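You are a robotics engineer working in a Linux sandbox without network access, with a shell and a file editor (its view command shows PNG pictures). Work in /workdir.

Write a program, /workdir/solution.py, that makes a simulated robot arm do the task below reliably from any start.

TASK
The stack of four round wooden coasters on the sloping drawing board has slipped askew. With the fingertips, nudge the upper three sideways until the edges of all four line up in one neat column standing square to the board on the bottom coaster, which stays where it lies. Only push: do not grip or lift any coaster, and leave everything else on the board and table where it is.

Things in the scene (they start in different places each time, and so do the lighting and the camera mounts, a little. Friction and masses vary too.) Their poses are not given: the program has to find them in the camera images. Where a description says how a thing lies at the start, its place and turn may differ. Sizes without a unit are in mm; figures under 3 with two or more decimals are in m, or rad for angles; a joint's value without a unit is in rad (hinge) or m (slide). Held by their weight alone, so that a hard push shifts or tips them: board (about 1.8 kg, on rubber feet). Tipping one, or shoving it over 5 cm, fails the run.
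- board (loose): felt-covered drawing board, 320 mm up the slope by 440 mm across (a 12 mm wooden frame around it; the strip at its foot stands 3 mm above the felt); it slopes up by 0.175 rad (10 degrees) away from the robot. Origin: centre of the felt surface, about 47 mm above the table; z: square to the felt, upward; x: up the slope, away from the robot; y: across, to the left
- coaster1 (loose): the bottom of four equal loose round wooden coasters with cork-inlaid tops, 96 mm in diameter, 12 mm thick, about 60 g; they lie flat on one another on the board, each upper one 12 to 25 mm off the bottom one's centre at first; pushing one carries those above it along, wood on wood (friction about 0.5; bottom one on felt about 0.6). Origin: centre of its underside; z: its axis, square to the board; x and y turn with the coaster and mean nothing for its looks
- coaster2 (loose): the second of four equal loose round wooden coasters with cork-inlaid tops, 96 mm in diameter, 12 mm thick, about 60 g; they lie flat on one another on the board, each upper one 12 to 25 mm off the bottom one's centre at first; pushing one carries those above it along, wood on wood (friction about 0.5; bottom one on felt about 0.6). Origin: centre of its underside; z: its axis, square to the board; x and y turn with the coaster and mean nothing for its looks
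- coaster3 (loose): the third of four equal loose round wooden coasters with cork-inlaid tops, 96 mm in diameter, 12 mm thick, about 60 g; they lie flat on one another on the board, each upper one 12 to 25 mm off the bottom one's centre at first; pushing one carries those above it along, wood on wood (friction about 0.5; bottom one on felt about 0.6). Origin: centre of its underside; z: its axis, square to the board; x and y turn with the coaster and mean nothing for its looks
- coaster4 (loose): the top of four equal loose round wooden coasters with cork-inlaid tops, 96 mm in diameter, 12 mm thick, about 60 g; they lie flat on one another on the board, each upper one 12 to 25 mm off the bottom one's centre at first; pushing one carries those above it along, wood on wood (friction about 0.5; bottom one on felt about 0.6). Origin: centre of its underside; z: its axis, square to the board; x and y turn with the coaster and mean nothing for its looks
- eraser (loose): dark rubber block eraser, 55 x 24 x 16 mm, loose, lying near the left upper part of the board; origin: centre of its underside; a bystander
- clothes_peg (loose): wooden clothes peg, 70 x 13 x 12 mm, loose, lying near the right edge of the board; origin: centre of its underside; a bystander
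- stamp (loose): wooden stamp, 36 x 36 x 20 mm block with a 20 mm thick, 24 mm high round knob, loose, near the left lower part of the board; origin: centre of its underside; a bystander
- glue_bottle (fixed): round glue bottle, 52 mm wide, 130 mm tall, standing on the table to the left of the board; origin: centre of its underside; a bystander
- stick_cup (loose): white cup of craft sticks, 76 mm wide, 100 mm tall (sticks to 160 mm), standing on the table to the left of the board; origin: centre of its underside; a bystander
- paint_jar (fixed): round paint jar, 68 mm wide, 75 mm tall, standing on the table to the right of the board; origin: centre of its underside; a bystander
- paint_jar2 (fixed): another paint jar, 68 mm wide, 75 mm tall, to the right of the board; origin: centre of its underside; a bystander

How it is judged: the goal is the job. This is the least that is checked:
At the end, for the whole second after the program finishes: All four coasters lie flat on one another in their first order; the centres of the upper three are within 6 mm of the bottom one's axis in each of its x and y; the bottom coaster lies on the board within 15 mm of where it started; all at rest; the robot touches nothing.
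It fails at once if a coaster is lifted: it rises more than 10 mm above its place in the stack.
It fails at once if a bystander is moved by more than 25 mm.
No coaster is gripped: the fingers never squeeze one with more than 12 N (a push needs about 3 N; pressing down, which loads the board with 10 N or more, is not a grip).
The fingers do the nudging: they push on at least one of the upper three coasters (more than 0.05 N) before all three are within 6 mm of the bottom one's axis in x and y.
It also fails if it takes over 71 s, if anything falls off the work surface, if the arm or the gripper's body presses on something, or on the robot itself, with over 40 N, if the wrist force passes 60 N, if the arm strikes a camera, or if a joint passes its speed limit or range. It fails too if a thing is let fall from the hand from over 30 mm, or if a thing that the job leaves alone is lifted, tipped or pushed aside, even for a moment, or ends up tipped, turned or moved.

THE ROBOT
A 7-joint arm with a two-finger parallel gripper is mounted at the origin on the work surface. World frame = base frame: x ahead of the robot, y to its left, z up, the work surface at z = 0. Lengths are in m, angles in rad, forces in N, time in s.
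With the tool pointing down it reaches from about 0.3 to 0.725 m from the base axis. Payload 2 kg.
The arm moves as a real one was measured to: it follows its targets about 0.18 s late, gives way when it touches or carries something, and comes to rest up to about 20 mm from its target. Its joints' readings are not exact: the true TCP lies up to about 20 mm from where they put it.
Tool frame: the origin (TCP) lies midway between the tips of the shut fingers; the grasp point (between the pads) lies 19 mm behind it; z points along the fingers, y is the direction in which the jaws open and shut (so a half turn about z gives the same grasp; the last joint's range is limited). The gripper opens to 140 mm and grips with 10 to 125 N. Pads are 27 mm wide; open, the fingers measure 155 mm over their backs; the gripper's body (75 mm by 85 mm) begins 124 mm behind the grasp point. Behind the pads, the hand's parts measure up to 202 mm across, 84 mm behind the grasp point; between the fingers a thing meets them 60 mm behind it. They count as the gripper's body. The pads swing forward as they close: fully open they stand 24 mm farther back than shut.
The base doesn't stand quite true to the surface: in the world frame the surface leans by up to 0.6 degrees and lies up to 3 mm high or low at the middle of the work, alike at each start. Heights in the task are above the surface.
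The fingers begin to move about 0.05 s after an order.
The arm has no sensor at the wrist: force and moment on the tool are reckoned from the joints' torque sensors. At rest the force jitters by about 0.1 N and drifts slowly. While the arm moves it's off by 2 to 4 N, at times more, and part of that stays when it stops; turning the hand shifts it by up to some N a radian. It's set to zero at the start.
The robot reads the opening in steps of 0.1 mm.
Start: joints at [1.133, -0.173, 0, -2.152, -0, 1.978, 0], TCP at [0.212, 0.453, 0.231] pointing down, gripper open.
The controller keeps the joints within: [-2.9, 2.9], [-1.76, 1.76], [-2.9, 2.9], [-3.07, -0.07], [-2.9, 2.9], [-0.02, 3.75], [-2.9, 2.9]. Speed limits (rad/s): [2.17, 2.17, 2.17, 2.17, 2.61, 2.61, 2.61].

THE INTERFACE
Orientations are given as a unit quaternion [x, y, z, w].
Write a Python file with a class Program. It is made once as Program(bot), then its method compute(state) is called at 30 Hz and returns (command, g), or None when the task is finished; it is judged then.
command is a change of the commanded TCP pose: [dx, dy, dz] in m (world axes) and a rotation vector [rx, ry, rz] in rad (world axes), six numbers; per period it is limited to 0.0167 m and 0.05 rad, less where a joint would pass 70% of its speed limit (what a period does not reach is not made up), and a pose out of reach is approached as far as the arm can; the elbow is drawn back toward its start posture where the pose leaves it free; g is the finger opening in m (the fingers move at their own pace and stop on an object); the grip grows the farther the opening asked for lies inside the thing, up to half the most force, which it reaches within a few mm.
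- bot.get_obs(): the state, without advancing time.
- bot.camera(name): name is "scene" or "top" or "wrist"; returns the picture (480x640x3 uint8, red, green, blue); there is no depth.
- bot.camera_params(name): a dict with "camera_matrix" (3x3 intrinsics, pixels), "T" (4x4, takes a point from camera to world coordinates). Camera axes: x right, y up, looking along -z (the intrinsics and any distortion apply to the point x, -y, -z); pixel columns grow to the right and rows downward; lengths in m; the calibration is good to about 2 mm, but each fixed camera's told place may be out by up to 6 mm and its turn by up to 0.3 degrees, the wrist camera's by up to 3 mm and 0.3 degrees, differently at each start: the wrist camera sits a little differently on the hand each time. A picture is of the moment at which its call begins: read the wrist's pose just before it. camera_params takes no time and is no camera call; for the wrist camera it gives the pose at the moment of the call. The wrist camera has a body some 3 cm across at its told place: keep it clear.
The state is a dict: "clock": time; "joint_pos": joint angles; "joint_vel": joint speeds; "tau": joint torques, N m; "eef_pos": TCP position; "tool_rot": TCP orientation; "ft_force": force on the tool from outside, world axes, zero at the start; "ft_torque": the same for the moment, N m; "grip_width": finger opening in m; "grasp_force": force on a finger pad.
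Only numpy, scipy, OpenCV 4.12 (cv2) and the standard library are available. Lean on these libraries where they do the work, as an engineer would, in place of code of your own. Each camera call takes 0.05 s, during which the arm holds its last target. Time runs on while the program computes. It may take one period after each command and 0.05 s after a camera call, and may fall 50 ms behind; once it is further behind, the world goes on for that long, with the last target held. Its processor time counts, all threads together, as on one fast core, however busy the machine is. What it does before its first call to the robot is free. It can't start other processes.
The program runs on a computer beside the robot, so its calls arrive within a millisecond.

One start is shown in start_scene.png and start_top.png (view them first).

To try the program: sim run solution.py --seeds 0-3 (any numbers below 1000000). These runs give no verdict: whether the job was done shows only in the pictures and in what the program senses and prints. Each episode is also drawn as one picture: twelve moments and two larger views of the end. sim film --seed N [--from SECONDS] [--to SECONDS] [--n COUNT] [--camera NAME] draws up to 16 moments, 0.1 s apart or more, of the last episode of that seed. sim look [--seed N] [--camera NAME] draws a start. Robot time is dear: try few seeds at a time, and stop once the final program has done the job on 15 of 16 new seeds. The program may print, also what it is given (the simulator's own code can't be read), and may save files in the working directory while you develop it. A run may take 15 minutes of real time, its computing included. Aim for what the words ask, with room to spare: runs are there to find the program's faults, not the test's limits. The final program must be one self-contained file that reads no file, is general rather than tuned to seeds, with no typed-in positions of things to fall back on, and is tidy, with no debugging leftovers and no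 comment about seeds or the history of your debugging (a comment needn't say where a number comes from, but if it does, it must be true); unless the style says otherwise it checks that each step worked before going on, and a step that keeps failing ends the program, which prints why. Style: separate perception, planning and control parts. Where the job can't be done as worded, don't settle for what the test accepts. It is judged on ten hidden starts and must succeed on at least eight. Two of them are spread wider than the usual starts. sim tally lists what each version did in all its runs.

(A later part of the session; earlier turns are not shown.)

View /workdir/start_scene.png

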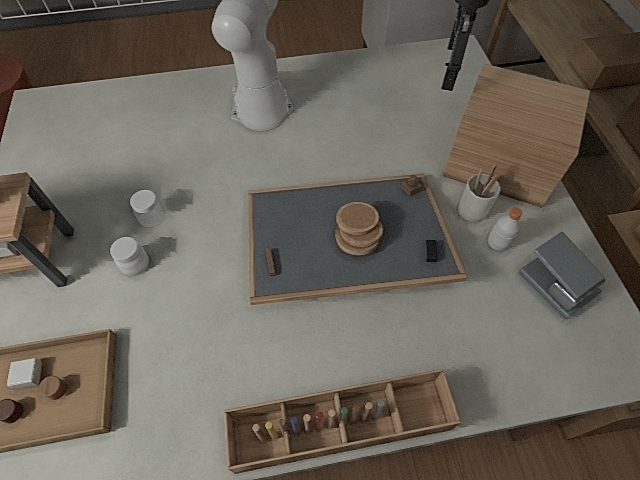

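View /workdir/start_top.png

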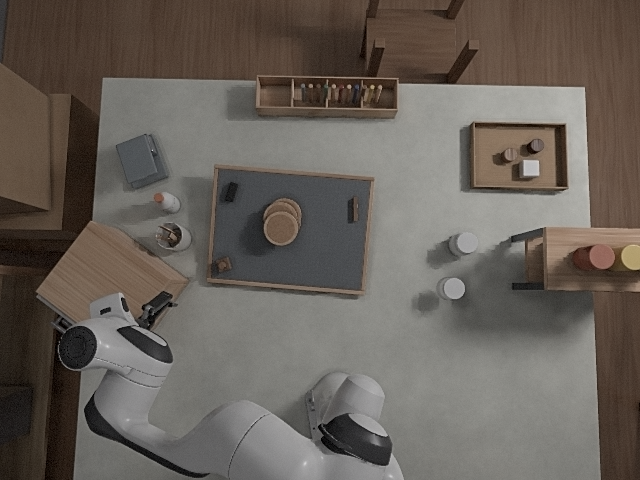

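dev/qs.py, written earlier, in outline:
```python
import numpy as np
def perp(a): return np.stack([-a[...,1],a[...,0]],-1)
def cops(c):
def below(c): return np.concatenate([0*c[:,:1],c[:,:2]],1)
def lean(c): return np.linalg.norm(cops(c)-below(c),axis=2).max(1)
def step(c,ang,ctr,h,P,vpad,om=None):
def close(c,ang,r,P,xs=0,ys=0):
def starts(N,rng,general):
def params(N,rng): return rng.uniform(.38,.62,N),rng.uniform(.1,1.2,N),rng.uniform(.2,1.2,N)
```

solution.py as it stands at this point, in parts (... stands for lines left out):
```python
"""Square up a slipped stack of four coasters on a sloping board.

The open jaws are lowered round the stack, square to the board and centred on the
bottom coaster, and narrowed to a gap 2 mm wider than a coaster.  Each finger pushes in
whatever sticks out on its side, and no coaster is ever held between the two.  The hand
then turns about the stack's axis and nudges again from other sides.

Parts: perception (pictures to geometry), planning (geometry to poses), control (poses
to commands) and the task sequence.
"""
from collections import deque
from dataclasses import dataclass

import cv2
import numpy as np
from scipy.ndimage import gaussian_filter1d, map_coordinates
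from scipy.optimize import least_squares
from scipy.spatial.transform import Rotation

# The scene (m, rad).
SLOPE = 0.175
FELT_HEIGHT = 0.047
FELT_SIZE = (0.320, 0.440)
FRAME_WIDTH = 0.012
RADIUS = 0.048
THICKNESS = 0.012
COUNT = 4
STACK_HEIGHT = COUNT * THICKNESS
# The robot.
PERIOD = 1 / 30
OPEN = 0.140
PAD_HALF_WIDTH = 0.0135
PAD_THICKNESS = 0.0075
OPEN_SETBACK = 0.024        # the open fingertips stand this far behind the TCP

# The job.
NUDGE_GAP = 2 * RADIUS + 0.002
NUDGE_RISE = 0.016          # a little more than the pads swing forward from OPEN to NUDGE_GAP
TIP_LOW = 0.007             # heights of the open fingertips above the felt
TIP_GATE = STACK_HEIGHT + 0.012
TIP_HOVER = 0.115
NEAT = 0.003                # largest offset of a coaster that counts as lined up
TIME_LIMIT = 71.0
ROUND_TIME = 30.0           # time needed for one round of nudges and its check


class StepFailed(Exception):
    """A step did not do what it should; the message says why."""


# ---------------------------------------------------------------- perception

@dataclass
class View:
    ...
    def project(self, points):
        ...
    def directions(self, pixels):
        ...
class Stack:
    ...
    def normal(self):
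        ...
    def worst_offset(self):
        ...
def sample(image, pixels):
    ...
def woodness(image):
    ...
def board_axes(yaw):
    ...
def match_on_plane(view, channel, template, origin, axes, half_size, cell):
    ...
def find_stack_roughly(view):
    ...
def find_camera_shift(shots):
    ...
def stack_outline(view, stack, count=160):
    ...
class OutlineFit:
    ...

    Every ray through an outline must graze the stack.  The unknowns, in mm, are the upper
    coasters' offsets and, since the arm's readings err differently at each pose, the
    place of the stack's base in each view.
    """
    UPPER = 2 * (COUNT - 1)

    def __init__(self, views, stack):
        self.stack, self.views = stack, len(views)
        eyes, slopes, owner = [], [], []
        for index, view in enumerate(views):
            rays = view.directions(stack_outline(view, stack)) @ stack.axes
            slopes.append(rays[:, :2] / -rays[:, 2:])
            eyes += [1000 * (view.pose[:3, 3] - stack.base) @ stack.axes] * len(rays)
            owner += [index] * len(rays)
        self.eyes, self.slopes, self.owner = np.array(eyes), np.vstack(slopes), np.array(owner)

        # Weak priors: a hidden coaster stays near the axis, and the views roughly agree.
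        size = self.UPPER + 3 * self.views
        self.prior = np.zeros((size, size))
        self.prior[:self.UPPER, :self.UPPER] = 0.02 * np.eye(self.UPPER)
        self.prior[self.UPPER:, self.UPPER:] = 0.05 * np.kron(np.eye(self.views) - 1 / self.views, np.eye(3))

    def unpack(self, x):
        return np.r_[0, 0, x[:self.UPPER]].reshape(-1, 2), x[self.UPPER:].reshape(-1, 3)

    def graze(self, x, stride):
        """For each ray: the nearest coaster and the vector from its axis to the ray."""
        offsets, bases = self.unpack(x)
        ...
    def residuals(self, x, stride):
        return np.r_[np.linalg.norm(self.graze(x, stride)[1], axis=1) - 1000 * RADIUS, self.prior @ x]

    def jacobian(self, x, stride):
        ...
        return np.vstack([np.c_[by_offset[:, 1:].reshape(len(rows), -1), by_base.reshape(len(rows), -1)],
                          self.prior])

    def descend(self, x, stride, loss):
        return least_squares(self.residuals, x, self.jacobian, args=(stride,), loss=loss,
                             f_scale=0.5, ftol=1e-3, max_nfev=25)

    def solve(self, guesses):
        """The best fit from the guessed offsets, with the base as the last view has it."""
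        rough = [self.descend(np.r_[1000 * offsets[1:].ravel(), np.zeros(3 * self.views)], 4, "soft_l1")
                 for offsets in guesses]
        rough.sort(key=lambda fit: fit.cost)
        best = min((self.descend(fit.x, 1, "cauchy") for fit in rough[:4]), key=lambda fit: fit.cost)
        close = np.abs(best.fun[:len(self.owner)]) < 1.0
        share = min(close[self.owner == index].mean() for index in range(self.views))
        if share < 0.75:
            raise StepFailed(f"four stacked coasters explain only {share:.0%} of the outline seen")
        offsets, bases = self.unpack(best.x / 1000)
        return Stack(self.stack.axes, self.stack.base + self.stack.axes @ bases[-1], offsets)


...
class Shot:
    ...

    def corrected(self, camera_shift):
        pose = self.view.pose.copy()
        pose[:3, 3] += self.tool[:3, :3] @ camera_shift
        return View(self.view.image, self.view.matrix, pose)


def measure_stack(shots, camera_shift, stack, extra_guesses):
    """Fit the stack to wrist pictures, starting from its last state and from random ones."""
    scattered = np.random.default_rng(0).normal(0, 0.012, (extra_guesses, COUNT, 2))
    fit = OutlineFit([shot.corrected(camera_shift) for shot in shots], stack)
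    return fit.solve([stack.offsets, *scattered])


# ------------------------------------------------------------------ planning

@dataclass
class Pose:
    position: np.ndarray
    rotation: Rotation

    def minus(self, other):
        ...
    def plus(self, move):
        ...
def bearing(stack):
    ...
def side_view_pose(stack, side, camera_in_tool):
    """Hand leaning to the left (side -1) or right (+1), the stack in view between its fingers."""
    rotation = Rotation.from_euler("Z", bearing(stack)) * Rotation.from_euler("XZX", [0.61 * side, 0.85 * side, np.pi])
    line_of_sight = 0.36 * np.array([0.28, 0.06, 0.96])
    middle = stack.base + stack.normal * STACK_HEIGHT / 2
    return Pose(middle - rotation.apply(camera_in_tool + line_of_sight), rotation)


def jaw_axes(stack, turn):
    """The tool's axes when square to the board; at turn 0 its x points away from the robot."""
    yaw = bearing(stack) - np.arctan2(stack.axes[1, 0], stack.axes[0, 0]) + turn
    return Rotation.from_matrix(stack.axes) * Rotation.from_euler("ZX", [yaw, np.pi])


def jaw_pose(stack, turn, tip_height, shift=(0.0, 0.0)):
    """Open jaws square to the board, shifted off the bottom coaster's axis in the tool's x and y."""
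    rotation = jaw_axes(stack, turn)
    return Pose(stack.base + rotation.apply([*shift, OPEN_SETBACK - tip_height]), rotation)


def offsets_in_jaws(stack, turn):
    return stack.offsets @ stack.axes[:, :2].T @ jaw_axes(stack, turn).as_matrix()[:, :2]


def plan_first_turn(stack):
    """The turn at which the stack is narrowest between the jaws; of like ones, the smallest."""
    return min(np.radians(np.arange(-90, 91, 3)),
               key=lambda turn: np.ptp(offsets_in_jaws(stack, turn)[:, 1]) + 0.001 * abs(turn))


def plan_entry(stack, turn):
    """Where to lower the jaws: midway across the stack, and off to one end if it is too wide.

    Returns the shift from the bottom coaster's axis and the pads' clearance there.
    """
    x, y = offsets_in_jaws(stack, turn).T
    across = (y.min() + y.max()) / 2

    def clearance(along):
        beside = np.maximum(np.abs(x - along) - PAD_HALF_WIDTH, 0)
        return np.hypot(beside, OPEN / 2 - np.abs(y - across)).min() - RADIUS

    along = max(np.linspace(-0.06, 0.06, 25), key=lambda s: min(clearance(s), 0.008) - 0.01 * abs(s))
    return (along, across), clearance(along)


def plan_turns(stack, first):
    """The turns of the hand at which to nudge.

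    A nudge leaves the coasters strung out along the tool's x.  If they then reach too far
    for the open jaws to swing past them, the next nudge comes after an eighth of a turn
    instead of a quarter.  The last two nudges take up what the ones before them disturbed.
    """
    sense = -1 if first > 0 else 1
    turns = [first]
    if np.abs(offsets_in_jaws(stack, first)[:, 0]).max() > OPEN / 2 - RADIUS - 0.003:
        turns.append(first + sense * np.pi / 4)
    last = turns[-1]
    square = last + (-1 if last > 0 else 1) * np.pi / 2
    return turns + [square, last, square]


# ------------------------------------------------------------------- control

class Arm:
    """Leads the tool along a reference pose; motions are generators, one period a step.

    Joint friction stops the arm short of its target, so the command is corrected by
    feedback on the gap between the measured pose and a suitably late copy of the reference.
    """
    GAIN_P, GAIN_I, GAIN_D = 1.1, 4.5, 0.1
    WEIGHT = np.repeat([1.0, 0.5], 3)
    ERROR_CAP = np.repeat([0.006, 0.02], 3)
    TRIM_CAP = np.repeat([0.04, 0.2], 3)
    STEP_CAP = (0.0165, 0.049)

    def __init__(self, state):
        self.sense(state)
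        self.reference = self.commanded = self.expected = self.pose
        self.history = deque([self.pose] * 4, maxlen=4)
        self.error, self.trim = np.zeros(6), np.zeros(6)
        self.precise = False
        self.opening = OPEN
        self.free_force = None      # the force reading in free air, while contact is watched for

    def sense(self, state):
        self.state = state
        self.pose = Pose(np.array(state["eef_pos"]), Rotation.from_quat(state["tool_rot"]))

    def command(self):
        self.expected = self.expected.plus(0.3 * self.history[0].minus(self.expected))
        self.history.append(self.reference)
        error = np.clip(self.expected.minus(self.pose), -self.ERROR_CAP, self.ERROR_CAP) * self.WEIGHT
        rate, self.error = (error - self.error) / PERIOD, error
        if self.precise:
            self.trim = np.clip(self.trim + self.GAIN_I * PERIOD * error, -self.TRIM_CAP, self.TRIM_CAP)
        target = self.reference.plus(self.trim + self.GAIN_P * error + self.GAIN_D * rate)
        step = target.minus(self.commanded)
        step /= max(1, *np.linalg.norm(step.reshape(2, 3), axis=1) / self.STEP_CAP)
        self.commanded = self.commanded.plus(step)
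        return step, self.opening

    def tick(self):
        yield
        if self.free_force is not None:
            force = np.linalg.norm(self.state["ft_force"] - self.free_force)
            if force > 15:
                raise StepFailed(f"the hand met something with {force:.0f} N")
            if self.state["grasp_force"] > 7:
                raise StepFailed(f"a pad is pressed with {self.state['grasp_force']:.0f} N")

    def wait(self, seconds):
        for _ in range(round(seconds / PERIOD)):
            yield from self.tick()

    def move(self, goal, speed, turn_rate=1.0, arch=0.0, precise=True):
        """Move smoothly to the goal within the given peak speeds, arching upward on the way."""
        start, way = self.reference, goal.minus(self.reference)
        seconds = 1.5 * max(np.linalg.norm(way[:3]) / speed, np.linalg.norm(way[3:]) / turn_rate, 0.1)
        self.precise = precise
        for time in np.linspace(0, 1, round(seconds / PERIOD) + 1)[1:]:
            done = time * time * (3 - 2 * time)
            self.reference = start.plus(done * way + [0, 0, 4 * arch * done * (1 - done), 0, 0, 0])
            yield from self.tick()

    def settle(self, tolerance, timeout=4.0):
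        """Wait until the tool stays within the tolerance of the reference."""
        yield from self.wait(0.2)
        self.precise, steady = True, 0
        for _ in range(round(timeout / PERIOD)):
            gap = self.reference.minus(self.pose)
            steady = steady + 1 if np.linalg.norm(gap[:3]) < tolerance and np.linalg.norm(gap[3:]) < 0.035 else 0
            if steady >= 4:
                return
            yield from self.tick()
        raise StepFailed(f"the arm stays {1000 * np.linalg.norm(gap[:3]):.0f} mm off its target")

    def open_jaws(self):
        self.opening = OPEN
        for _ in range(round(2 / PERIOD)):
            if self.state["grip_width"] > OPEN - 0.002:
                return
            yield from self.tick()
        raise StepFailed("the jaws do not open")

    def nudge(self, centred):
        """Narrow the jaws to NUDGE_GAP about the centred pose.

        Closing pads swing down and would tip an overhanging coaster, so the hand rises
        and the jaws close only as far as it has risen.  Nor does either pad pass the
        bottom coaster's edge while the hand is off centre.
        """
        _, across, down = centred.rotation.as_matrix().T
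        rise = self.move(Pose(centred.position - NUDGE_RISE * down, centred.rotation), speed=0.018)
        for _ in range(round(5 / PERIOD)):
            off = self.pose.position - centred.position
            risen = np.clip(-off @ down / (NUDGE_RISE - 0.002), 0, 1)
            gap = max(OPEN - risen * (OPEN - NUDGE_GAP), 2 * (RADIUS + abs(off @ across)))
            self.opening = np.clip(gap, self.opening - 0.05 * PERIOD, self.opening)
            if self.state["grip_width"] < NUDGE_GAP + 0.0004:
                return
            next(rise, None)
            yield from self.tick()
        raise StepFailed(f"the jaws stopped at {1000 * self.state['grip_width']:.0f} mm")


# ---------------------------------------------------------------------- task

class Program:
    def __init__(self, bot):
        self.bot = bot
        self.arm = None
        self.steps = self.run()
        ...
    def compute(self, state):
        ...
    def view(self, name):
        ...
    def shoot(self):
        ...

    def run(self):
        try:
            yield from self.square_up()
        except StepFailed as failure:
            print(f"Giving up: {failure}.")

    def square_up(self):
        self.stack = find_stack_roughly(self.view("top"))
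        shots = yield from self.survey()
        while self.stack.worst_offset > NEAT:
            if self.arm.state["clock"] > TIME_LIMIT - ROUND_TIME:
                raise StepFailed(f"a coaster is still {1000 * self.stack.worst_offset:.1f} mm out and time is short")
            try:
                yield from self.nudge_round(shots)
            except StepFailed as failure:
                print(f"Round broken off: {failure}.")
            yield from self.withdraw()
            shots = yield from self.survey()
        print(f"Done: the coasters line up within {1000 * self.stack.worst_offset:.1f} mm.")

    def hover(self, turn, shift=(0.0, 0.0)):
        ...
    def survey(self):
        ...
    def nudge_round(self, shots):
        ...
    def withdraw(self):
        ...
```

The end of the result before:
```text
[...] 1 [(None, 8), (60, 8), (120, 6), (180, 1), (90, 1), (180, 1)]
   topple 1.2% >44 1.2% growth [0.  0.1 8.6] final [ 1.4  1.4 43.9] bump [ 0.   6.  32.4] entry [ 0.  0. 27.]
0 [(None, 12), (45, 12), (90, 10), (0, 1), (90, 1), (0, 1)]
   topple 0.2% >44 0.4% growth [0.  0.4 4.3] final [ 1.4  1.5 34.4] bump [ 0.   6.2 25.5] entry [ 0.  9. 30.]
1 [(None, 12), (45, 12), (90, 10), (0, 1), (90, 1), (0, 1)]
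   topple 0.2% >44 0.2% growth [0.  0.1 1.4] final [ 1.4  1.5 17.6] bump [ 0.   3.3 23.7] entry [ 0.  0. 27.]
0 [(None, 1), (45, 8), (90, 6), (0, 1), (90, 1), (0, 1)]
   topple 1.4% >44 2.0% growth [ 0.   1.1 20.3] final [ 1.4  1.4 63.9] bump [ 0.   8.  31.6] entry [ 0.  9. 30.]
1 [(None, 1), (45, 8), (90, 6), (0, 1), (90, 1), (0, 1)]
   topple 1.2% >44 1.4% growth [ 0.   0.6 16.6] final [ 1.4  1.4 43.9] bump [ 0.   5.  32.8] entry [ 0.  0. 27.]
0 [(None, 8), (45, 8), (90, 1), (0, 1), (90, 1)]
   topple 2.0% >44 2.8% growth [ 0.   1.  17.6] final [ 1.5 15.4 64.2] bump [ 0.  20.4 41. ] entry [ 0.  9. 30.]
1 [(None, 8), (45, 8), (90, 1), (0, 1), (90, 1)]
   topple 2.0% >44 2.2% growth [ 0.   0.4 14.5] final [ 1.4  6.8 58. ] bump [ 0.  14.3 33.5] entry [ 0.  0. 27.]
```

```bash
cd /workdir; cat > dev/q3.py <<'E'
import sys; sys.path.insert(0,'dev')
from qs import *
from multiprocessing import Pool
np.set_printoptions(precision=1,suppress=True,linewidth=200)
def predict(c,ang,r,xs,drift=.33,squirt=.8,n=6):
    # c (...,3,2)
    ey=np.stack([np.cos(ang),np.sin(ang)],-1); ex=perp(ey)
    x=(c*ex[...,None,:]).sum(-1); y=(c*ey[...,None,:]).sum(-1); h0=np.maximum(abs(y).max(-1),r); worst=0
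    for f in np.arange(1,n+1)/n:
        h=h0+f*(r-h0)
        for k in range(3):
            xc=np.clip(x[...,k],xs-13.5,xs+13.5); lim=h+R-np.sqrt(np.maximum(R*R-(x[...,k]-xc)**2,0))
            s=np.clip(y[...,k],-lim,lim)-y[...,k]
            dx=abs(s)*(-drift*ex[...,0]+squirt*(x[...,k:].mean(-1)-xc)/R)
            y[...,k:]+=s[...,None]; x[...,k:]+=dx[...,None]
        o=x[...,None]*ex[...,None,:]+y[...,None]*ey[...,None,:]
        worst=np.maximum(worst,lean(o.reshape(-1,3,2)).reshape(o.shape[:-2]))
    return o,worst
def fitmodel():
    N=1500; rng=np.random.default_rng(0); c0=starts(N,rng,0); P=params(N,rng); ang=rng.uniform(-1.57,1.57,N); r=rng.choice([1,6,12.],N); xs=rng.choice([-12,0,12.],N)
    c,w=close(c0,ang,r,P,xs)
    for d in (.25,.3,.35):
        for s in (.4,.6,.8,1.):
            o,ww=predict(c0,ang,r,xs,d,s); print(d,s,np.percentile(np.linalg.norm(o-c,axis=2).max(1),[50,90,99]),np.percentile(w-ww,[1,50,99]))
def run(a):
    gen,LOW,XS,CL=a
    N=400; rng=np.random.default_rng(gen); c0=starts(N,rng,gen);P=params(N,rng); err=rng.normal(0,1,(N,2))
    A,RR,X=[g.ravel() for g in np.meshgrid(np.radians(np.arange(-90,90,6)),[1,4,7,10,14,18.],XS)]
    c=c0.copy(); w=lean(c); looks=np.zeros(N); low=np.zeros(N,bool); ang=np.zeros(N); nud=np.zeros(N); bump=np.zeros(N); est=c.copy(); clr=np.full(N,99.)
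    for it in range(5):
        i=np.where(~low)[0]
        if not len(i): break
        e=c[i]+rng.normal(0,.7,c[i].shape)
        o,ww=predict(np.repeat(e[:,None],len(A),1),A+np.zeros((len(i),1)),RR,X,.32,.7)
        y=np.concatenate([0*e[:,:1],e],1)@np.array([np.cos(A),np.sin(A)]); cl=(44-np.ptp(y,axis=1))/2
        nr=np.linalg.norm(o,axis=3); reach=nr.max(2)
        cost=reach+.3*nr.mean(2)+3*np.maximum(ww-np.maximum(lean(e),34)[:,None],0)+10*np.maximum(CL-cl,0)+.05*abs(X)
        b=cost.argmin(1); k=np.arange(len(i)); clr[i]=np.minimum(clr[i],cl[k,b])
        c[i],w2=close(c[i],A[b],RR[b],[p[i] for p in P],X[b]); w[i]=np.maximum(w[i],w2); looks[i]+=1; ang[i]=A[b]; low[i]=reach[k,b]<LOW; est[i]=o[k,b]
    o0=np.linalg.norm(c,axis=2).max(1); out='%s looks %s reach at low %s clear %s\n'%(a,np.bincount(looks.astype(int)),np.percentile(o0,[50,90,99,100]),np.percentile(clr,[0,1,10]))
    for S in ((0,90,0,90),(90,0,90,0),None):
        cc=c.copy(); a0=ang; ws=w.copy(); bump=0*w; fin=[]
        for j in range(4):
            a1=np.radians(S[j])+0*ang if S else np.where(a0>0,a0-np.pi/2,a0+np.pi/2)
            cc,w2,b=turn(cc,a0,a1,P,err); a0=a1; bump=np.maximum(bump,b); cc,w3=close(cc,a0,1,P); ws=np.maximum(ws,np.maximum(w2,w3)); fin.append(np.percentile(np.linalg.norm(cc,axis=2).max(1),[50,99]))
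        out+='   %s >44 %.1f%% growth %s bump %s final %s\n'%(S,100*(ws>44).mean(),np.percentile(ws-lean(c0),[90,99,100]),np.percentile(bump,[90,99,100]),np.round(fin,1).tolist())
    return out
if __name__=='__main__':
  fitmodel()
  with Pool(4) as p:
    for r in p.imap(run,[(g,L,X,4) for L in (11,14) for X in ([0.],[-20,-10,0,10,20.]) for g in (0,1)]): print(r,end='')
E
OMP_NUM_THREADS=1 python3 dev/q3.py
```

```text
0.25 0.4 [ 1.7  7.6 16.6] [-0.2  0.5  4.5]
0.25 0.6 [ 1.6  6.8 15.4] [-0.7  0.4  4.1]
0.25 0.8 [ 1.7  6.2 14.2] [-1.2  0.4  3.9]
0.25 1.0 [ 1.8  6.2 13.5] [-2.4  0.3  3.6]
0.3 0.4 [ 1.8  7.1 16.6] [-0.9  0.4  4. ]
0.3 0.6 [ 1.5  6.3 14.2] [-1.4  0.4  3.7]
0.3 0.8 [ 1.5  5.9 13.4] [-2.1  0.3  3.6]
0.3 1.0 [ 1.6  6.1 13.8] [-3.4  0.2  3.5]
0.35 0.4 [ 1.9  7.3 16.7] [-1.8  0.4  3.6]
0.35 0.6 [ 1.7  6.5 14.6] [-2.6  0.3  3.6]
0.35 0.8 [ 1.5  6.2 13.4] [-3.1  0.2  3.5]
0.35 1.0 [ 1.6  6.4 13.8] [-4.2  0.2  3.4]
(0, 11, [0.0], 4) looks [  0 105 264  27   4] reach at low [ 7.5 11.7 15.5 17.7] clear [3.1 3.6 4. ]
   (0, 90, 0, 90) >44 0.0% growth [0.  2.6 4.5] bump [0. 0. 0.] final [[5.3, 12.9], [3.3, 13.0], [1.4, 1.5], [1.4, 1.4]]
   (90, 0, 90, 0) >44 0.0% growth [0.  2.6 4.5] bump [0.  0.  9.1] final [[6.4, 22.0], [1.4, 2.1], [1.4, 1.7], [1.4, 1.4]]
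   None >44 0.0% growth [0.  2.6 4.5] bump [0. 0. 0.] final [[4.2, 12.9], [1.7, 8.8], [1.5, 2.3], [1.4, 1.7]]
(1, 11, [0.0], 4) looks [  0 161 214  22   2   1] reach at low [ 7.3 12.4 20.2 29. ] clear [2.5 3.7 4.2]
   (0, 90, 0, 90) >44 0.0% growth [0.1 2.1 3.4] bump [ 0.   0.  12.5] final [[5.2, 15.4], [3.1, 17.8], [1.4, 1.6], [1.4, 1.5]]
   (90, 0, 90, 0) >44 0.0% growth [0.1 2.1 3.4] bump [ 0.   5.3 14.6] final [[6.5, 23.8], [1.4, 2.3], [1.4, 1.7], [1.4, 1.4]]
   None >44 0.0% growth [0.1 2.1 3.4] bump [ 0.   0.  12.5] final [[4.1, 18.0], [1.6, 12.3], [1.5, 2.4], [1.4, 1.7]]
(0, 11, [-20, -10, 0, 10, 20.0], 4) looks [  0 116 258  24   2] reach at low [ 7.3 12.  15.1 17.8] clear [3.3 3.7 4.1]
   (0, 90, 0, 90) >44 0.0% growth [0.  1.3 4.5] bump [0. 0. 0.] final [[5.1, 13.6], [3.1, 14.9], [1.4, 1.5], [1.4, 1.4]]
   (90, 0, 90, 0) >44 0.0% growth [0.  1.3 4.5] bump [0.  0.  4.2] final [[6.3, 19.9], [1.4, 1.8], [1.4, 1.6], [1.4, 1.4]]
   None >44 0.0% growth [0.  1.3 4.5] bump [0. 0. 0.] final [[4.3, 15.1], [1.7, 8.6], [1.5, 2.3], [1.4, 1.7]]
(1, 11, [-20, -10, 0, 10, 20.0], 4) looks [  0 172 206  20   2] reach at low [ 7.  12.4 26.  33.1] clear [3.1 3.8 4.1]
   (0, 90, 0, 90) >44 0.0% growth [0.1 2.1 3.4] bump [ 0.  10.3 17.3] final [[4.8, 23.9], [3.0, 25.0], [1.4, 6.9], [1.4, 4.4]]
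   (90, 0, 90, 0) >44 0.0% growth [0.1 2.1 3.4] bump [ 0.  14.6 22.9] final [[6.1, 29.5], [1.4, 13.4], [1.4, 12.9], [1.4, 1.4]]
   None >44 0.0% growth [0.1 2.1 3.4] bump [ 0.   9.6 15.5] final [[3.9, 21.3], [1.6, 12.7], [1.4, 2.9], [1.4, 1.8]]
(0, 14, [0.0], 4) looks [  0 229 157  13   1] reach at low [10.4 15.4 22.3 28.1] clear [3.3 3.6 4. ]
   (0, 90, 0, 90) >44 0.0% growth [0.  2.6 4.5] bump [0.  0.  4.1] final [[7.2, 19.5], [4.3, 16.8], [1.4, 1.6], [1.4, 1.5]]
   (90, 0, 90, 0) >44 0.0% growth [0.  3.2 4.5] bump [ 0.   6.5 11.5] final [[8.8, 24.8], [1.5, 3.9], [1.4, 1.8], [1.4, 1.4]]
   None >44 0.0% growth [0.  2.6 4.5] bump [0.  0.  7.7] final [[4.9, 18.3], [1.7, 8.8], [1.5, 2.4], [1.4, 1.7]]
(1, 14, [0.0], 4) looks [  0 265 132   2   0   1] reach at low [10.6 15.2 26.  31.3] clear [3.  3.7 4.2]
   (0, 90, 0, 90) >44 0.0% growth [0.1 2.1 3.4] bump [ 0.   6.8 15.8] final [[7.0, 22.1], [4.2, 24.9], [1.4, 2.1], [1.4, 1.7]]
   (90, 0, 90, 0) >44 0.0% growth [0.1 2.3 3.4] bump [ 0.  14.2 20.4] final [[8.5, 30.4], [1.4, 13.0], [1.4, 9.7], [1.4, 1.4]]
   None >44 0.0% growth [0.1 2.1 3.4] bump [ 0.   6.9 15.4] final [[4.7, 26.9], [1.8, 16.6], [1.5, 3.2], [1.4, 1.9]]
(0, 14, [-20, -10, 0, 10, 20.0], 4) looks [  0 253 139   8] reach at low [10.6 16.1 22.3 28.1] clear [3.3 3.6 4.1]
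   (0, 90, 0, 90) >44 0.0% growth [0.  1.3 4.5] bump [0.  0.  4.1] final [[7.4, 20.0], [4.6, 19.0], [1.4, 1.7], [1.4, 1.5]]
   (90, 0, 90, 0) >44 0.0% growth [0.  3.  4.5] bump [ 0.   5.2 12.7] final [[9.0, 24.9], [1.5, 3.9], [1.4, 1.9], [1.4, 1.4]]
   None >44 0.0% growth [0.  1.3 4.5] bump [ 0.   2.1 18. ] final [[5.2, 20.0], [1.9, 8.8], [1.5, 2.8], [1.4, 1.7]]
(1, 14, [-20, -10, 0, 10, 20.0], 4) looks [  0 282 110   7   0   1] reach at low [10.5 15.6 27.4 33.1] clear [3.5 3.8 4.2]
   (0, 90, 0, 90) >44 0.0% growth [0.1 2.1 3.4] bump [ 0.  10.3 17.3] final [[6.8, 24.4], [4.1, 28.9], [1.4, 8.6], [1.4, 8.2]]
   (90, 0, 90, 0) >44 0.0% growth [0.1 2.3 3.4] bump [ 0.  16.8 22.9] final [[8.3, 32.5], [1.4, 16.0], [1.4, 14.4], [1.4, 1.5]]
   None >44 0.0% growth [0.1 2.1 3.4] bump [ 0.   9.6 15.5] final [[4.9, 26.7], [1.8, 15.0], [1.5, 3.1], [1.4, 1.9]]
```

```bash
cd /workdir; python3 - <<'E'
s=open('solution.py').read()

# ---- header and constants
a=s.index('The open jaws are lowered'); b=s.index('Parts: perception')
s=s[:a]+'''The open jaws are lowered round the stack, square to the board and centred on the
bottom coaster, and narrowed, at most to a gap 2 mm wider than a coaster.  Each finger
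pushes in whatever sticks out on its side; no coaster is ever held between the two.

Sliding coasters also drift downhill and roll off the pads, which can topple a ragged
stack.  So each large nudge is chosen with a model of that drift and followed by a fresh
look.  Once the stack is compact, the jaws stay down and finish along and across the slope.

'''+s[b:]
a=s.index('# The job.'); b=s.index('class StepFailed')
s=s[:a]+'''# The job.
PLAY = 0.001                # left between each pad and a lined-up stack
RISE_PER_GAP = 0.38         # how far the pads swing forward for each mm the jaws close
TIP_LOW = 0.007             # heights of the open fingertips above the felt
TIP_GATE = STACK_HEIGHT + 0.010
TIP_HOVER = 0.105
NEAT = 0.003                # largest offset of a coaster that counts as lined up
TIME_LIMIT = 71.0
ROUND_TIME = 21.0           # time needed for a round of nudges
SURVEY_TIME = 13.0          # and for a look from three sides


'''+s[b:]

# ---- fit: priors
a=s.index('    def __init__(self, views, stack):'); b=s.index('        self.stack, self.views = stack')
s=s[:a]+'    def __init__(self, views, stack, anchored):\n'+s[b:]
a=s.index('        # Weak priors'); b=s.index('    def unpack')
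s=s[:a]+'''        # Priors: a hidden coaster is where it was expected, and the views roughly agree,
        # or, if anchored, the base has stayed in its known place.
        agreement = 2 * np.eye(self.views) if anchored else 0.05 * (np.eye(self.views) - 1 / self.views)
        self.prior = block_diag(0.05 * np.eye(self.UPPER), np.kron(agreement, np.eye(3)))
        self.expected = self.pack(stack.offsets)

    def pack(self, offsets):
        return np.r_[1000 * offsets[1:].ravel(), np.zeros(3 * self.views)]

'''+s[b:]
s=s.replace('''        return np.r_[np.linalg.norm(self.graze(x, stride)[1], axis=1) - 1000 * RADIUS, self.prior @ x]''',
'''        miss = np.linalg.norm(self.graze(x, stride)[1], axis=1) - 1000 * RADIUS
        return np.r_[miss, self.prior @ (x - self.expected)]''')
s=s.replace('''    def solve(self, guesses):
        """The best fit from the guessed offsets, with the base as the last view has it."""
        rough = [self.descend(np.r_[1000 * offsets[1:].ravel(), np.zeros(3 * self.views)], 4, "soft_l1")
                 for offsets in guesses]
''','''    def solve(self, tries, scatter):
        """The best fit from guesses scattered about the expected offsets, placed as in the last view."""
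        guesses = self.stack.offsets + np.random.default_rng(0).normal(0, scatter, (tries, COUNT, 2))
        rough = [self.descend(self.pack(offsets), 4, "soft_l1") for offsets in (self.stack.offsets, *guesses)]
''')
s=s.replace("from scipy.ndimage","from scipy.linalg import block_diag\nfrom scipy.ndimage").replace("import dataclass","import dataclass, replace")
a=s.index('def measure_stack'); b=s.index('# ------------------------------------------------------------------ planning')
s=s[:a]+'''def measure_stack(views, stack):
    """Find the base and all offsets from several sides."""
    return OutlineFit(views, stack, anchored=False).solve(tries=40, scatter=0.012)


def track_stack(view, stack):
    """Update the expected offsets from one overhead view, in which the base may be hidden."""
    seen = OutlineFit([view], stack, anchored=True).solve(tries=12, scatter=0.006)
    return replace(stack, offsets=seen.offsets)


'''+s[b:]

# ---- planning
a=s.index('def jaw_axes'); b=s.index('# ------------------------------------------------------------------- control')
s=s[:a]+'''def jaw_pose(stack, turn, tip_height, shift=(0.0, 0.0)):
    """Open jaws square to the board, the tool's x turned from the board's x by the given angle.

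    The shift is off the bottom coaster's axis: along the pads, and across the jaws.
    """
    flat = Rotation.from_matrix(stack.axes) * Rotation.from_euler("Z", turn)
    return Pose(stack.base + flat.apply([*shift, tip_height - OPEN_SETBACK]),
                flat * Rotation.from_euler("X", np.pi))


def middle_turn(stack):
    """The turn at which the tool's x points away from the robot and the wrist is mid-range."""
    return bearing(stack) - np.arctan2(stack.axes[1, 0], stack.axes[0, 0])


def nearest_like_turn(stack, turn, current):
    """Of the turns half a circle apart, which set the jaws alike, the nearest within reach."""
    alike = turn + np.pi * np.arange(-2, 3)
    alike = alike[np.abs(alike - middle_turn(stack)) < 2.0]
    return alike[np.abs(alike - current).argmin()]


def as_complex(offsets):
    return offsets[..., 0] + 1j * offsets[..., 1]


def overhang(offsets):
    """How far off a coaster's centre the weight above it bears, at worst; it topples at RADIUS."""
    sag = np.tan(SLOPE) * THICKNESS / 2
    return np.max([np.abs(offsets[..., k:].mean(axis=-1) - sag * (COUNT - k) - offsets[..., k - 1])
                   for k in range(1, COUNT)], axis=0)


def predict_nudges(offsets, turns, plays):
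    """Outcomes of candidate nudges, on complex offsets: new offsets, worst overhang, distance slid.

    A pushed coaster carries those above it.  As it slides it drifts downhill, and veers
    to the side of the contact on which the weight it carries lies.
    """
    drift, veer = 0.32, 0.8
    heading = np.exp(1j * turns)[:, None]
    jaws = offsets / heading            # real part along the pads, imaginary part across the jaws
    first_touch = np.maximum(np.abs(jaws.imag).max(axis=1), plays)
    worst, slid = np.zeros(len(turns)), np.zeros(len(turns))
    for room in np.linspace(first_touch, plays, 7)[1:]:
        for k in range(1, COUNT):
            along, across = jaws[:, k].real, jaws[:, k].imag
            contact = np.clip(along, -PAD_HALF_WIDTH, PAD_HALF_WIDTH)
            limit = room + RADIUS - np.sqrt(np.maximum(RADIUS ** 2 - (along - contact) ** 2, 0))
            push = np.clip(across, -limit, limit) - across
            sideways = veer * (jaws[:, k:].real.mean(axis=1) - contact) / RADIUS - drift * np.cos(turns)
            jaws[:, k:] += (np.abs(push) * sideways + 1j * push)[:, None]
            slid += np.abs(push)
        worst = np.maximum(worst, overhang(jaws * heading))
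    return jaws * heading, worst, slid


@dataclass
class Nudge:
    turn: float
    play: float             # coasters are pushed to within this of the bottom one's axis
    outcome: np.ndarray     # the offsets expected after it
    compact: bool           # whether the open jaws can then safely turn round the stack


def plan_nudge(stack, current_turn):
    """The nudge that fits the jaws, does not endanger the stack and leaves it most compact."""
    offsets = as_complex(stack.offsets)
    turns, plays = (grid.ravel() for grid in np.meshgrid(np.radians(np.arange(-90, 90, 5)),
                                                         PLAY + np.linspace(0, 0.018, 7)))
    outcomes, worst, slid = predict_nudges(offsets, turns, plays)
    reach = np.abs(outcomes).max(axis=1)
    clearance = OPEN / 2 - RADIUS - np.ptp((offsets / np.exp(1j * turns)[:, None]).imag, axis=1) / 2
    cost = (reach + 0.4 * np.abs(outcomes).mean(axis=1)
            + 3 * np.maximum(worst - max(overhang(offsets), 0.034), 0)
            + 10 * np.maximum(0.005 - clearance, 0))
    best = cost.argmin()
    doubt = 0.25 * slid[best] + 0.003
    return Nudge(nearest_like_turn(stack, turns[best], current_turn), plays[best],
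                 np.c_[outcomes[best].real, outcomes[best].imag], reach[best] + doubt < OPEN / 2 - RADIUS)


def plan_entry(stack, turn):
    """Where to lower the jaws: midway across the stack, and off to one end if it is wide.

    Returns the shift from the bottom coaster's axis and the pads' clearance there.
    """
    jaws = as_complex(stack.offsets) / np.exp(1j * turn)
    across = (jaws.imag.min() + jaws.imag.max()) / 2

    def clearance(along):
        beside = np.maximum(np.abs(jaws.real - along) - PAD_HALF_WIDTH, 0)
        return np.hypot(beside, OPEN / 2 - np.abs(jaws.imag - across)).min() - RADIUS

    along = max(np.linspace(-0.06, 0.06, 25), key=lambda s: min(clearance(s), 0.008) - 0.01 * abs(s))
    return (along, across), clearance(along)


def plan_finish(stack, nudge):
    """Turns for the last nudges: along the slope, across it, and along it to take up the drift."""
    headings = [np.pi / 2, 0.0, np.pi / 2]
    if nudge.play <= PLAY and abs(np.cos(nudge.turn)) < 0.3:
        headings.pop(0)
    turns = [nudge.turn]
    for heading in headings:
        turns.append(nearest_like_turn(stack, heading, turns[-1]))
    return turns[1:]


'''+s[b:]

# ---- control
a=s.index('    def settle('); b=s.index('    def open_jaws')
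s=s[:a]+'''    def settle(self, sideways, lengthways, timeout=4.0):
        """Wait until the tool stays this near the reference, across its fingers and along them."""
        self.precise, steady = True, 0
        for _ in range(round(timeout / PERIOD)):
            off, twist = self.reference.rotation.inv().apply(self.reference.minus(self.pose).reshape(2, 3))
            near = np.hypot(*off[:2]) < sideways and abs(off[2]) < lengthways and np.linalg.norm(twist) < 0.04
            steady = steady + 1 if near else 0
            if steady >= 3:
                return
            yield from self.tick()
        raise StepFailed(f"the arm stays {1000 * np.linalg.norm(off):.0f} mm off its target")

'''+s[b:]
a=s.index('    def nudge(self'); b=s.index('# ---------------------------------------------------------------------- task')
s=s[:a]+'''    def nudge(self, centred, play):
        """Narrow the jaws about the centred pose, leaving this play on each side of a coaster.

        Closing pads swing down and would tip an overhanging coaster, so the hand rises
        and the jaws close only as far as it has risen.  Nor does either pad pass the
        bottom coaster's edge while the hand is off centre.
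        """
        _, across, down = centred.rotation.as_matrix().T
        final_gap = 2 * (RADIUS + play)
        height = RISE_PER_GAP * (OPEN - final_gap) + 0.0015
        rise = self.move(Pose(centred.position - height * down, centred.rotation), speed=0.015)
        for _ in range(round(5 / PERIOD)):
            if self.state["grip_width"] < final_gap + 0.0004:
                return
            off = self.pose.position - centred.position
            gap = max(final_gap, OPEN + off @ down / RISE_PER_GAP, final_gap + 2 * (abs(off @ across) - PLAY))
            self.opening = np.clip(gap, self.opening - 0.05 * PERIOD, self.opening)
            next(rise, None)
            yield from self.tick()
        raise StepFailed(f"the jaws stopped at {1000 * self.state['grip_width']:.0f} mm")


'''+s[b:]

a=s.index('    def square_up(self)')
s=s[:a]+'''    def time_left(self):
        return TIME_LIMIT - self.arm.state["clock"]

    def square_up(self):
        self.stack = find_stack_roughly(self.view("top"))
        yield from self.survey(arch=0.06)
        finished, failures = False, 0
        while not finished or self.stack.worst_offset > NEAT:
            if self.time_left() < ROUND_TIME:
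                raise StepFailed(f"a coaster is still {1000 * self.stack.worst_offset:.1f} mm out and time is short")
            try:
                finished = yield from self.nudge_round()
            except StepFailed as failure:
                print(f"Round broken off: {failure}.")
                finished, failures = False, failures + 1
            yield from self.withdraw()
            if failures >= 3:
                raise StepFailed("the nudging keeps failing")
            yield from self.survey() if finished and self.time_left() > SURVEY_TIME else self.look()
        print(f"Done: the coasters are seen to line up within {1000 * self.stack.worst_offset:.1f} mm.")

    def hover(self, turn, shift=(0.0, 0.0), precise=False):
        self.turn = turn
        yield from self.arm.move(jaw_pose(self.stack, turn, TIP_HOVER, shift), speed=0.2,
                                 turn_rate=1.3 if precise else 1.0, precise=precise)

    def survey(self, arch=0.0):
        """Look from the left, from the right and from above, and measure all four coasters."""
        here = self.shoot()
        camera_in_tool = (np.linalg.inv(here.tool) @ here.view.pose)[:3, 3]
        shots = []
        for side, lift in ((-1, arch), (1, 0.0)):
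            yield from self.arm.move(side_view_pose(self.stack, side, camera_in_tool), speed=0.25,
                                     turn_rate=1.1, arch=lift, precise=False)
            yield from self.arm.wait(0.5)
            shots.append(self.shoot())
            yield from self.hover(middle_turn(self.stack))
        yield from self.arm.wait(0.5)
        shots.append(self.shoot())
        if self.camera_shift is None:
            self.camera_shift = find_camera_shift([here, *shots])
        self.stack = measure_stack([shot.corrected(self.camera_shift) for shot in shots], self.stack)
        self.report("three sides")

    def look(self):
        yield from self.arm.wait(0.4)
        self.stack = track_stack(self.shoot().corrected(self.camera_shift), self.stack)
        self.report("above")

    def report(self, seen_from):
        print(f"Offsets seen from {seen_from} (mm):", np.round(1000 * self.stack.offsets[1:], 1).tolist())

    def nudge_round(self):
        """Lower the open jaws round the stack and nudge it; returns whether it was also finished."""
        arm = self.arm
        nudge = plan_nudge(self.stack, self.turn)
        shift, clearance = plan_entry(self.stack, nudge.turn)
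        if clearance < 0.004:
            raise StepFailed("the stack is too wide for the jaws")
        yield from self.hover(nudge.turn, shift, precise=True)
        yield from arm.move(jaw_pose(self.stack, self.turn, TIP_GATE, shift), speed=0.06)
        yield from arm.settle(sideways=max(0.002, clearance - 0.007), lengthways=0.008)

        arm.free_force = np.array(arm.state["ft_force"])
        yield from arm.move(jaw_pose(self.stack, self.turn, TIP_LOW, shift), speed=0.05)
        yield from arm.move(jaw_pose(self.stack, self.turn, TIP_LOW, (0.0, shift[1])), speed=0.035)
        yield from self.push(nudge.play)
        self.stack = replace(self.stack, offsets=nudge.outcome)
        if not nudge.compact:
            return False

        for self.turn in plan_finish(self.stack, nudge):
            yield from arm.move(jaw_pose(self.stack, self.turn, TIP_LOW), speed=0.025, turn_rate=1.35)
            yield from self.push(PLAY)
        self.stack = replace(self.stack, offsets=np.zeros((COUNT, 2)))
        return True

    def push(self, play):
        yield from self.arm.settle(sideways=0.003, lengthways=0.002)
        yield from self.arm.nudge(jaw_pose(self.stack, self.turn, TIP_LOW), play)
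        yield from self.arm.open_jaws()

    def withdraw(self):
        """Open the jaws and lift them straight off the stack."""
        arm = self.arm
        arm.free_force = None
        yield from arm.open_jaws()
        above = jaw_pose(self.stack, self.turn, TIP_HOVER)
        lift = (above.position - arm.reference.position) @ self.stack.normal
        yield from arm.move(arm.reference.plus(np.r_[lift * self.stack.normal, 0, 0, 0]), speed=0.1)
'''
open('solution.py','w').write(s)
E
cat > dev/q4.py <<'E'
import sys; sys.path.insert(0,'dev'); sys.path.insert(0,'.')
from qs import *
import solution as S
from multiprocessing import Pool
np.set_printoptions(precision=1,suppress=True,linewidth=200)
def run(a):
    gen,seed=a
    N=500; rng=np.random.default_rng(seed); c0=starts(N,rng,gen);P=params(N,rng); err=rng.normal(0,1.5,(N,2))
    c=c0.copy(); w=lean(c); looks=np.zeros(N,int); low=np.zeros(N,bool); ang=np.zeros(N); fin=np.zeros((N,3)); clr=np.full(N,99.); sh=np.zeros(N)
    for it in range(6):
        i=np.where(~low)[0]
        if not len(i): break
        r=[]
        for k in i:
            st=S.Stack(S.board_axes(0),np.array([.5,0,0]),np.r_[[[0,0]],c[k]+rng.normal(0,.7,(3,2))]/1000); n=S.plan_nudge(st,0); ang[k]=n.turn; r.append(n.play*1000); low[k]=n.compact
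            e=S.plan_entry(st,n.turn); clr[k]=min(clr[k],e[1]*1000); sh[k]=max(sh[k],abs(e[0][0])*1000)
            f=S.plan_finish(st,n); fin[k]=[n.turn]*(3-len(f))+f
        c[i],w2=close(c[i],ang[i]+np.pi/2,np.array(r),[p[i] for p in P]); w[i]=np.maximum(w[i],w2); looks[i]+=1
    o0=np.linalg.norm(c,axis=2).max(1); bump=0*w
    for j in range(3):
        c,w2,b=turn(c,ang+np.pi/2,fin[:,j]+np.pi/2,P,err); ang=fin[:,j]; bump=np.maximum(bump,b); c,w3=close(c,ang+np.pi/2,1,P); w=np.maximum(w,np.maximum(w2,w3))
    return '%s looks %s reach at low %s clear %s shift %s >44 %.1f%% max %.1f growth %s bump>1 %.1f%% final %s'%(a,np.bincount(looks),np.percentile(o0,[50,90,99,100]),np.percentile(clr,[0,1]),np.percentile(sh,[50,90,99]),100*(w>44).mean(),w.max(),np.percentile(w-lean(c0),[90,99,100]),100*(bump>1).mean(),np.percentile(np.linalg.norm(c,axis=2).max(1),[50,99,100]))
with Pool(4) as p:
    for r in p.imap(run,[(0,0),(0,1),(1,2),(1,3)]): print(r)
E
OMP_NUM_THREADS=1 python3 dev/q4.py
```

```text
(0, 0) looks [  0  45 366  72   7   5   5] reach at low [ 5.8 10.2 15.5 35. ] clear [7.7 7.9] shift [35. 45. 50.] >44 0.6% max 45.6 growth [0.  2.4 6.1] bump>1 0.6% final [ 1.4  1.5 28.7]
(0, 1) looks [  0  58 344  84   8   3   3] reach at low [ 6.  10.6 14.  27.4] clear [7.7 7.9] shift [35. 45. 50.] >44 0.0% max 43.0 growth [0.  1.4 4.3] bump>1 0.2% final [1.4 1.5 1.9]
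(1, 2) looks [  0 160 264  64   6   3   3] reach at low [ 6.  11.5 17.5 23.9] clear [7.7 7.9] shift [25. 40. 45.] >44 0.0% max 42.6 growth [0.  2.4 3.3] bump>1 1.0% final [1.4 1.7 8.4]
(1, 3) looks [  0 153 285  54   5   1   2] reach at low [ 6.5 11.9 16.5 22.9] clear [7.8 7.9] shift [25. 40. 45.] >44 0.0% max 42.9 growth [0.  1.3 3.9] bump>1 1.0% final [ 1.4  1.6 14.9]
```

```bash
cd /workdir; sed -i 's/min(clearance(s), 0.008)/min(clearance(s), 0.006)/; s/10 \* np.maximum(0.005 - clearance, 0))/3 * np.maximum(0.006 - clearance, 0) + 10 * np.maximum(0.004 - clearance, 0))/' solution.py
python3 - <<'E'
s=open('/workdir/dev/q4.py').read()
s=s.replace("    for it in range(6):","    H=[[] for _ in range(N)]\n    for it in range(6):").replace("            e=S.plan_entry","            H[k].append((c[k].round().astype(int).tolist(),round(np.degrees(n.turn)),round(n.play*1000),(n.outcome[1:]*1000).round().astype(int).tolist()))\n            e=S.plan_entry")
s=s.replace("    o0=np","    if len(sys.argv)>1 and seed==0:\n        for k in np.where((looks>4)|(w>44))[0][:5]: print(w[k],[p[k].round(2) for p in P],*H[k],sep='\\n   ')\n    o0=np")
open('/workdir/dev/q4.py','w').write(s)
E
OMP_NUM_THREADS=1 python3 dev/q4.py v
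```

```text
42.106412723486976
   [np.float64(0.43), np.float64(0.39), np.float64(0.61)]
   ([[19, 12], [-16, 10], [-23, -9]], 70, 13, [[18, 12], [-11, 6], [-19, -13]])
   ([[19, 12], [-11, 7], [-18, -12]], -5, 13, [[18, 12], [-11, 6], [-19, -12]])
   ([[18, 12], [-12, 6], [-20, -12]], 80, 10, [[12, 11], [-10, 1], [-13, -16]])
   ([[12, 11], [-10, 2], [-14, -17]], -65, 1, [[-2, 6], [-4, 5], [2, -8]])
   ([[-1, 5], [-4, 6], [2, -7]], 25, 4, [[0, 4], [-5, 2], [-1, -5]])
41.107478199094395
   [np.float64(0.4), np.float64(0.17), np.float64(0.74)]
   ([[21, 1], [-13, 16], [-14, -14]], -30, 10, [[20, 0], [-14, 16], [-14, -4]])
   ([[20, 0], [-23, 16], [-7, -8]], 25, 13, [[20, 0], [-20, 5], [-6, -17]])
   ([[15, 15], [-22, 4], [-9, -19]], 15, 10, [[15, 15], [-21, 3], [-12, -14]])
   ([[15, 14], [-23, 4], [-13, -14]], 75, 10, [[14, 15], [-11, -4], [-2, -19]])
   ([[-4, 28], [-11, -3], [-3, -22]], -50, 1, [[-14, 21], [-6, 6], [6, -9]])
   ([[-24, 26], [-4, 3], [9, -12]], -90, 1, [[-2, 21], [1, -3], [1, -18]])
40.69067020080865
   [np.float64(0.46), np.float64(0.12), np.float64(0.52)]
   ([[-2, -17], [24, 7], [-14, 11]], 60, 1, [[-7, -14], [9, 13], [-3, -3]])
   ([[-8, -15], [12, 30], [-5, -7]], 30, 7, [[-8, -13], [12, 16], [-11, -14]])
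   ([[-16, -11], [18, 21], [-6, -11]], 85, 1, [[-2, -11], [3, 20], [-3, -17]])
   ([[-2, -10], [4, 24], [-2, -15]], -45, 7, [[-3, -7], [-6, 16], [-2, -8]])
   ([[-1, -9], [-6, 16], [-4, -6]], 65, 4, [[0, -9], [0, 10], [0, -10]])
40.884031496142185
   [np.float64(0.38), np.float64(1.01), np.float64(0.29)]
   ([[23, -1], [-10, 9], [-22, -8]], -35, 10, [[21, -2], [-12, 9], [-21, 2]])
   ([[21, -2], [-11, 8], [-20, 2]], 35, 13, [[22, -1], [-12, 7], [-22, 1]])
   ([[20, -2], [-12, 8], [-21, 1]], -50, 13, [[19, -2], [-15, 6], [-20, 4]])
   ([[19, -2], [-13, 7], [-20, 4]], -60, 13, [[17, -3], [-16, 7], [-18, 6]])
   ([[17, -3], [-15, 7], [-18, 6]], 80, 1, [[1, -1], [-1, 3], [-1, 0]])
35.86156415314372
   [np.float64(0.57), np.float64(0.26), np.float64(0.43)]
   ([[19, 13], [-9, 15], [-15, -17]], 5, 16, [[19, 13], [-8, 14], [-14, -17]])
   ([[19, 13], [-9, 15], [-15, -17]], 80, 16, [[19, 14], [-8, 14], [-15, -18]])
   ([[19, 13], [-10, 15], [-15, -17]], -5, 13, [[17, 12], [-10, 13], [-18, -12]])
   ([[18, 12], [-10, 14], [-18, -12]], 75, 13, [[17, 12], [-10, 13], [-17, -13]])
   ([[17, 12], [-10, 13], [-17, -13]], 85, 10, [[11, 11], [-9, 11], [-11, -15]])
   ([[11, 11], [-9, 11], [-12, -16]], -70, 1, [[-2, 7], [-5, 12], [2, -9]])
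(0, 0) looks [  0  43 365  65   9   7  11] reach at low [ 6.  10.6 22.  33.8] clear [5.7 5.8] shift [ 0. 30. 40.] >44 0.6% max 110.2 growth [ 0.   2.5 69.7] bump>1 1.6% final [  1.4   2.1 110.5]
(0, 1) looks [  0  58 338  91   5   3   5] reach at low [ 5.9 10.6 14.7 27.5] clear [5.7 5.7] shift [ 0. 30. 40.] >44 0.0% max 43.0 growth [0.  1.4 4.2] bump>1 0.8% final [1.4 1.5 1.9]
(1, 2) looks [  0 163 254  68   7   0   8] reach at low [ 6.2 11.5 17.9 29.8] clear [5.6 5.8] shift [ 0. 25. 40.] >44 0.2% max 44.8 growth [0.  2.6 4.6] bump>1 1.2% final [ 1.4  1.8 48. ]
(1, 3) looks [  0 155 267  71   2   2   3] reach at low [ 6.3 11.5 17.2 31. ] clear [5.7 5.8] shift [ 0. 25. 35.] >44 0.2% max 48.7 growth [0.  1.8 6.5] bump>1 1.4% final [ 1.4  2.  33.4]
```

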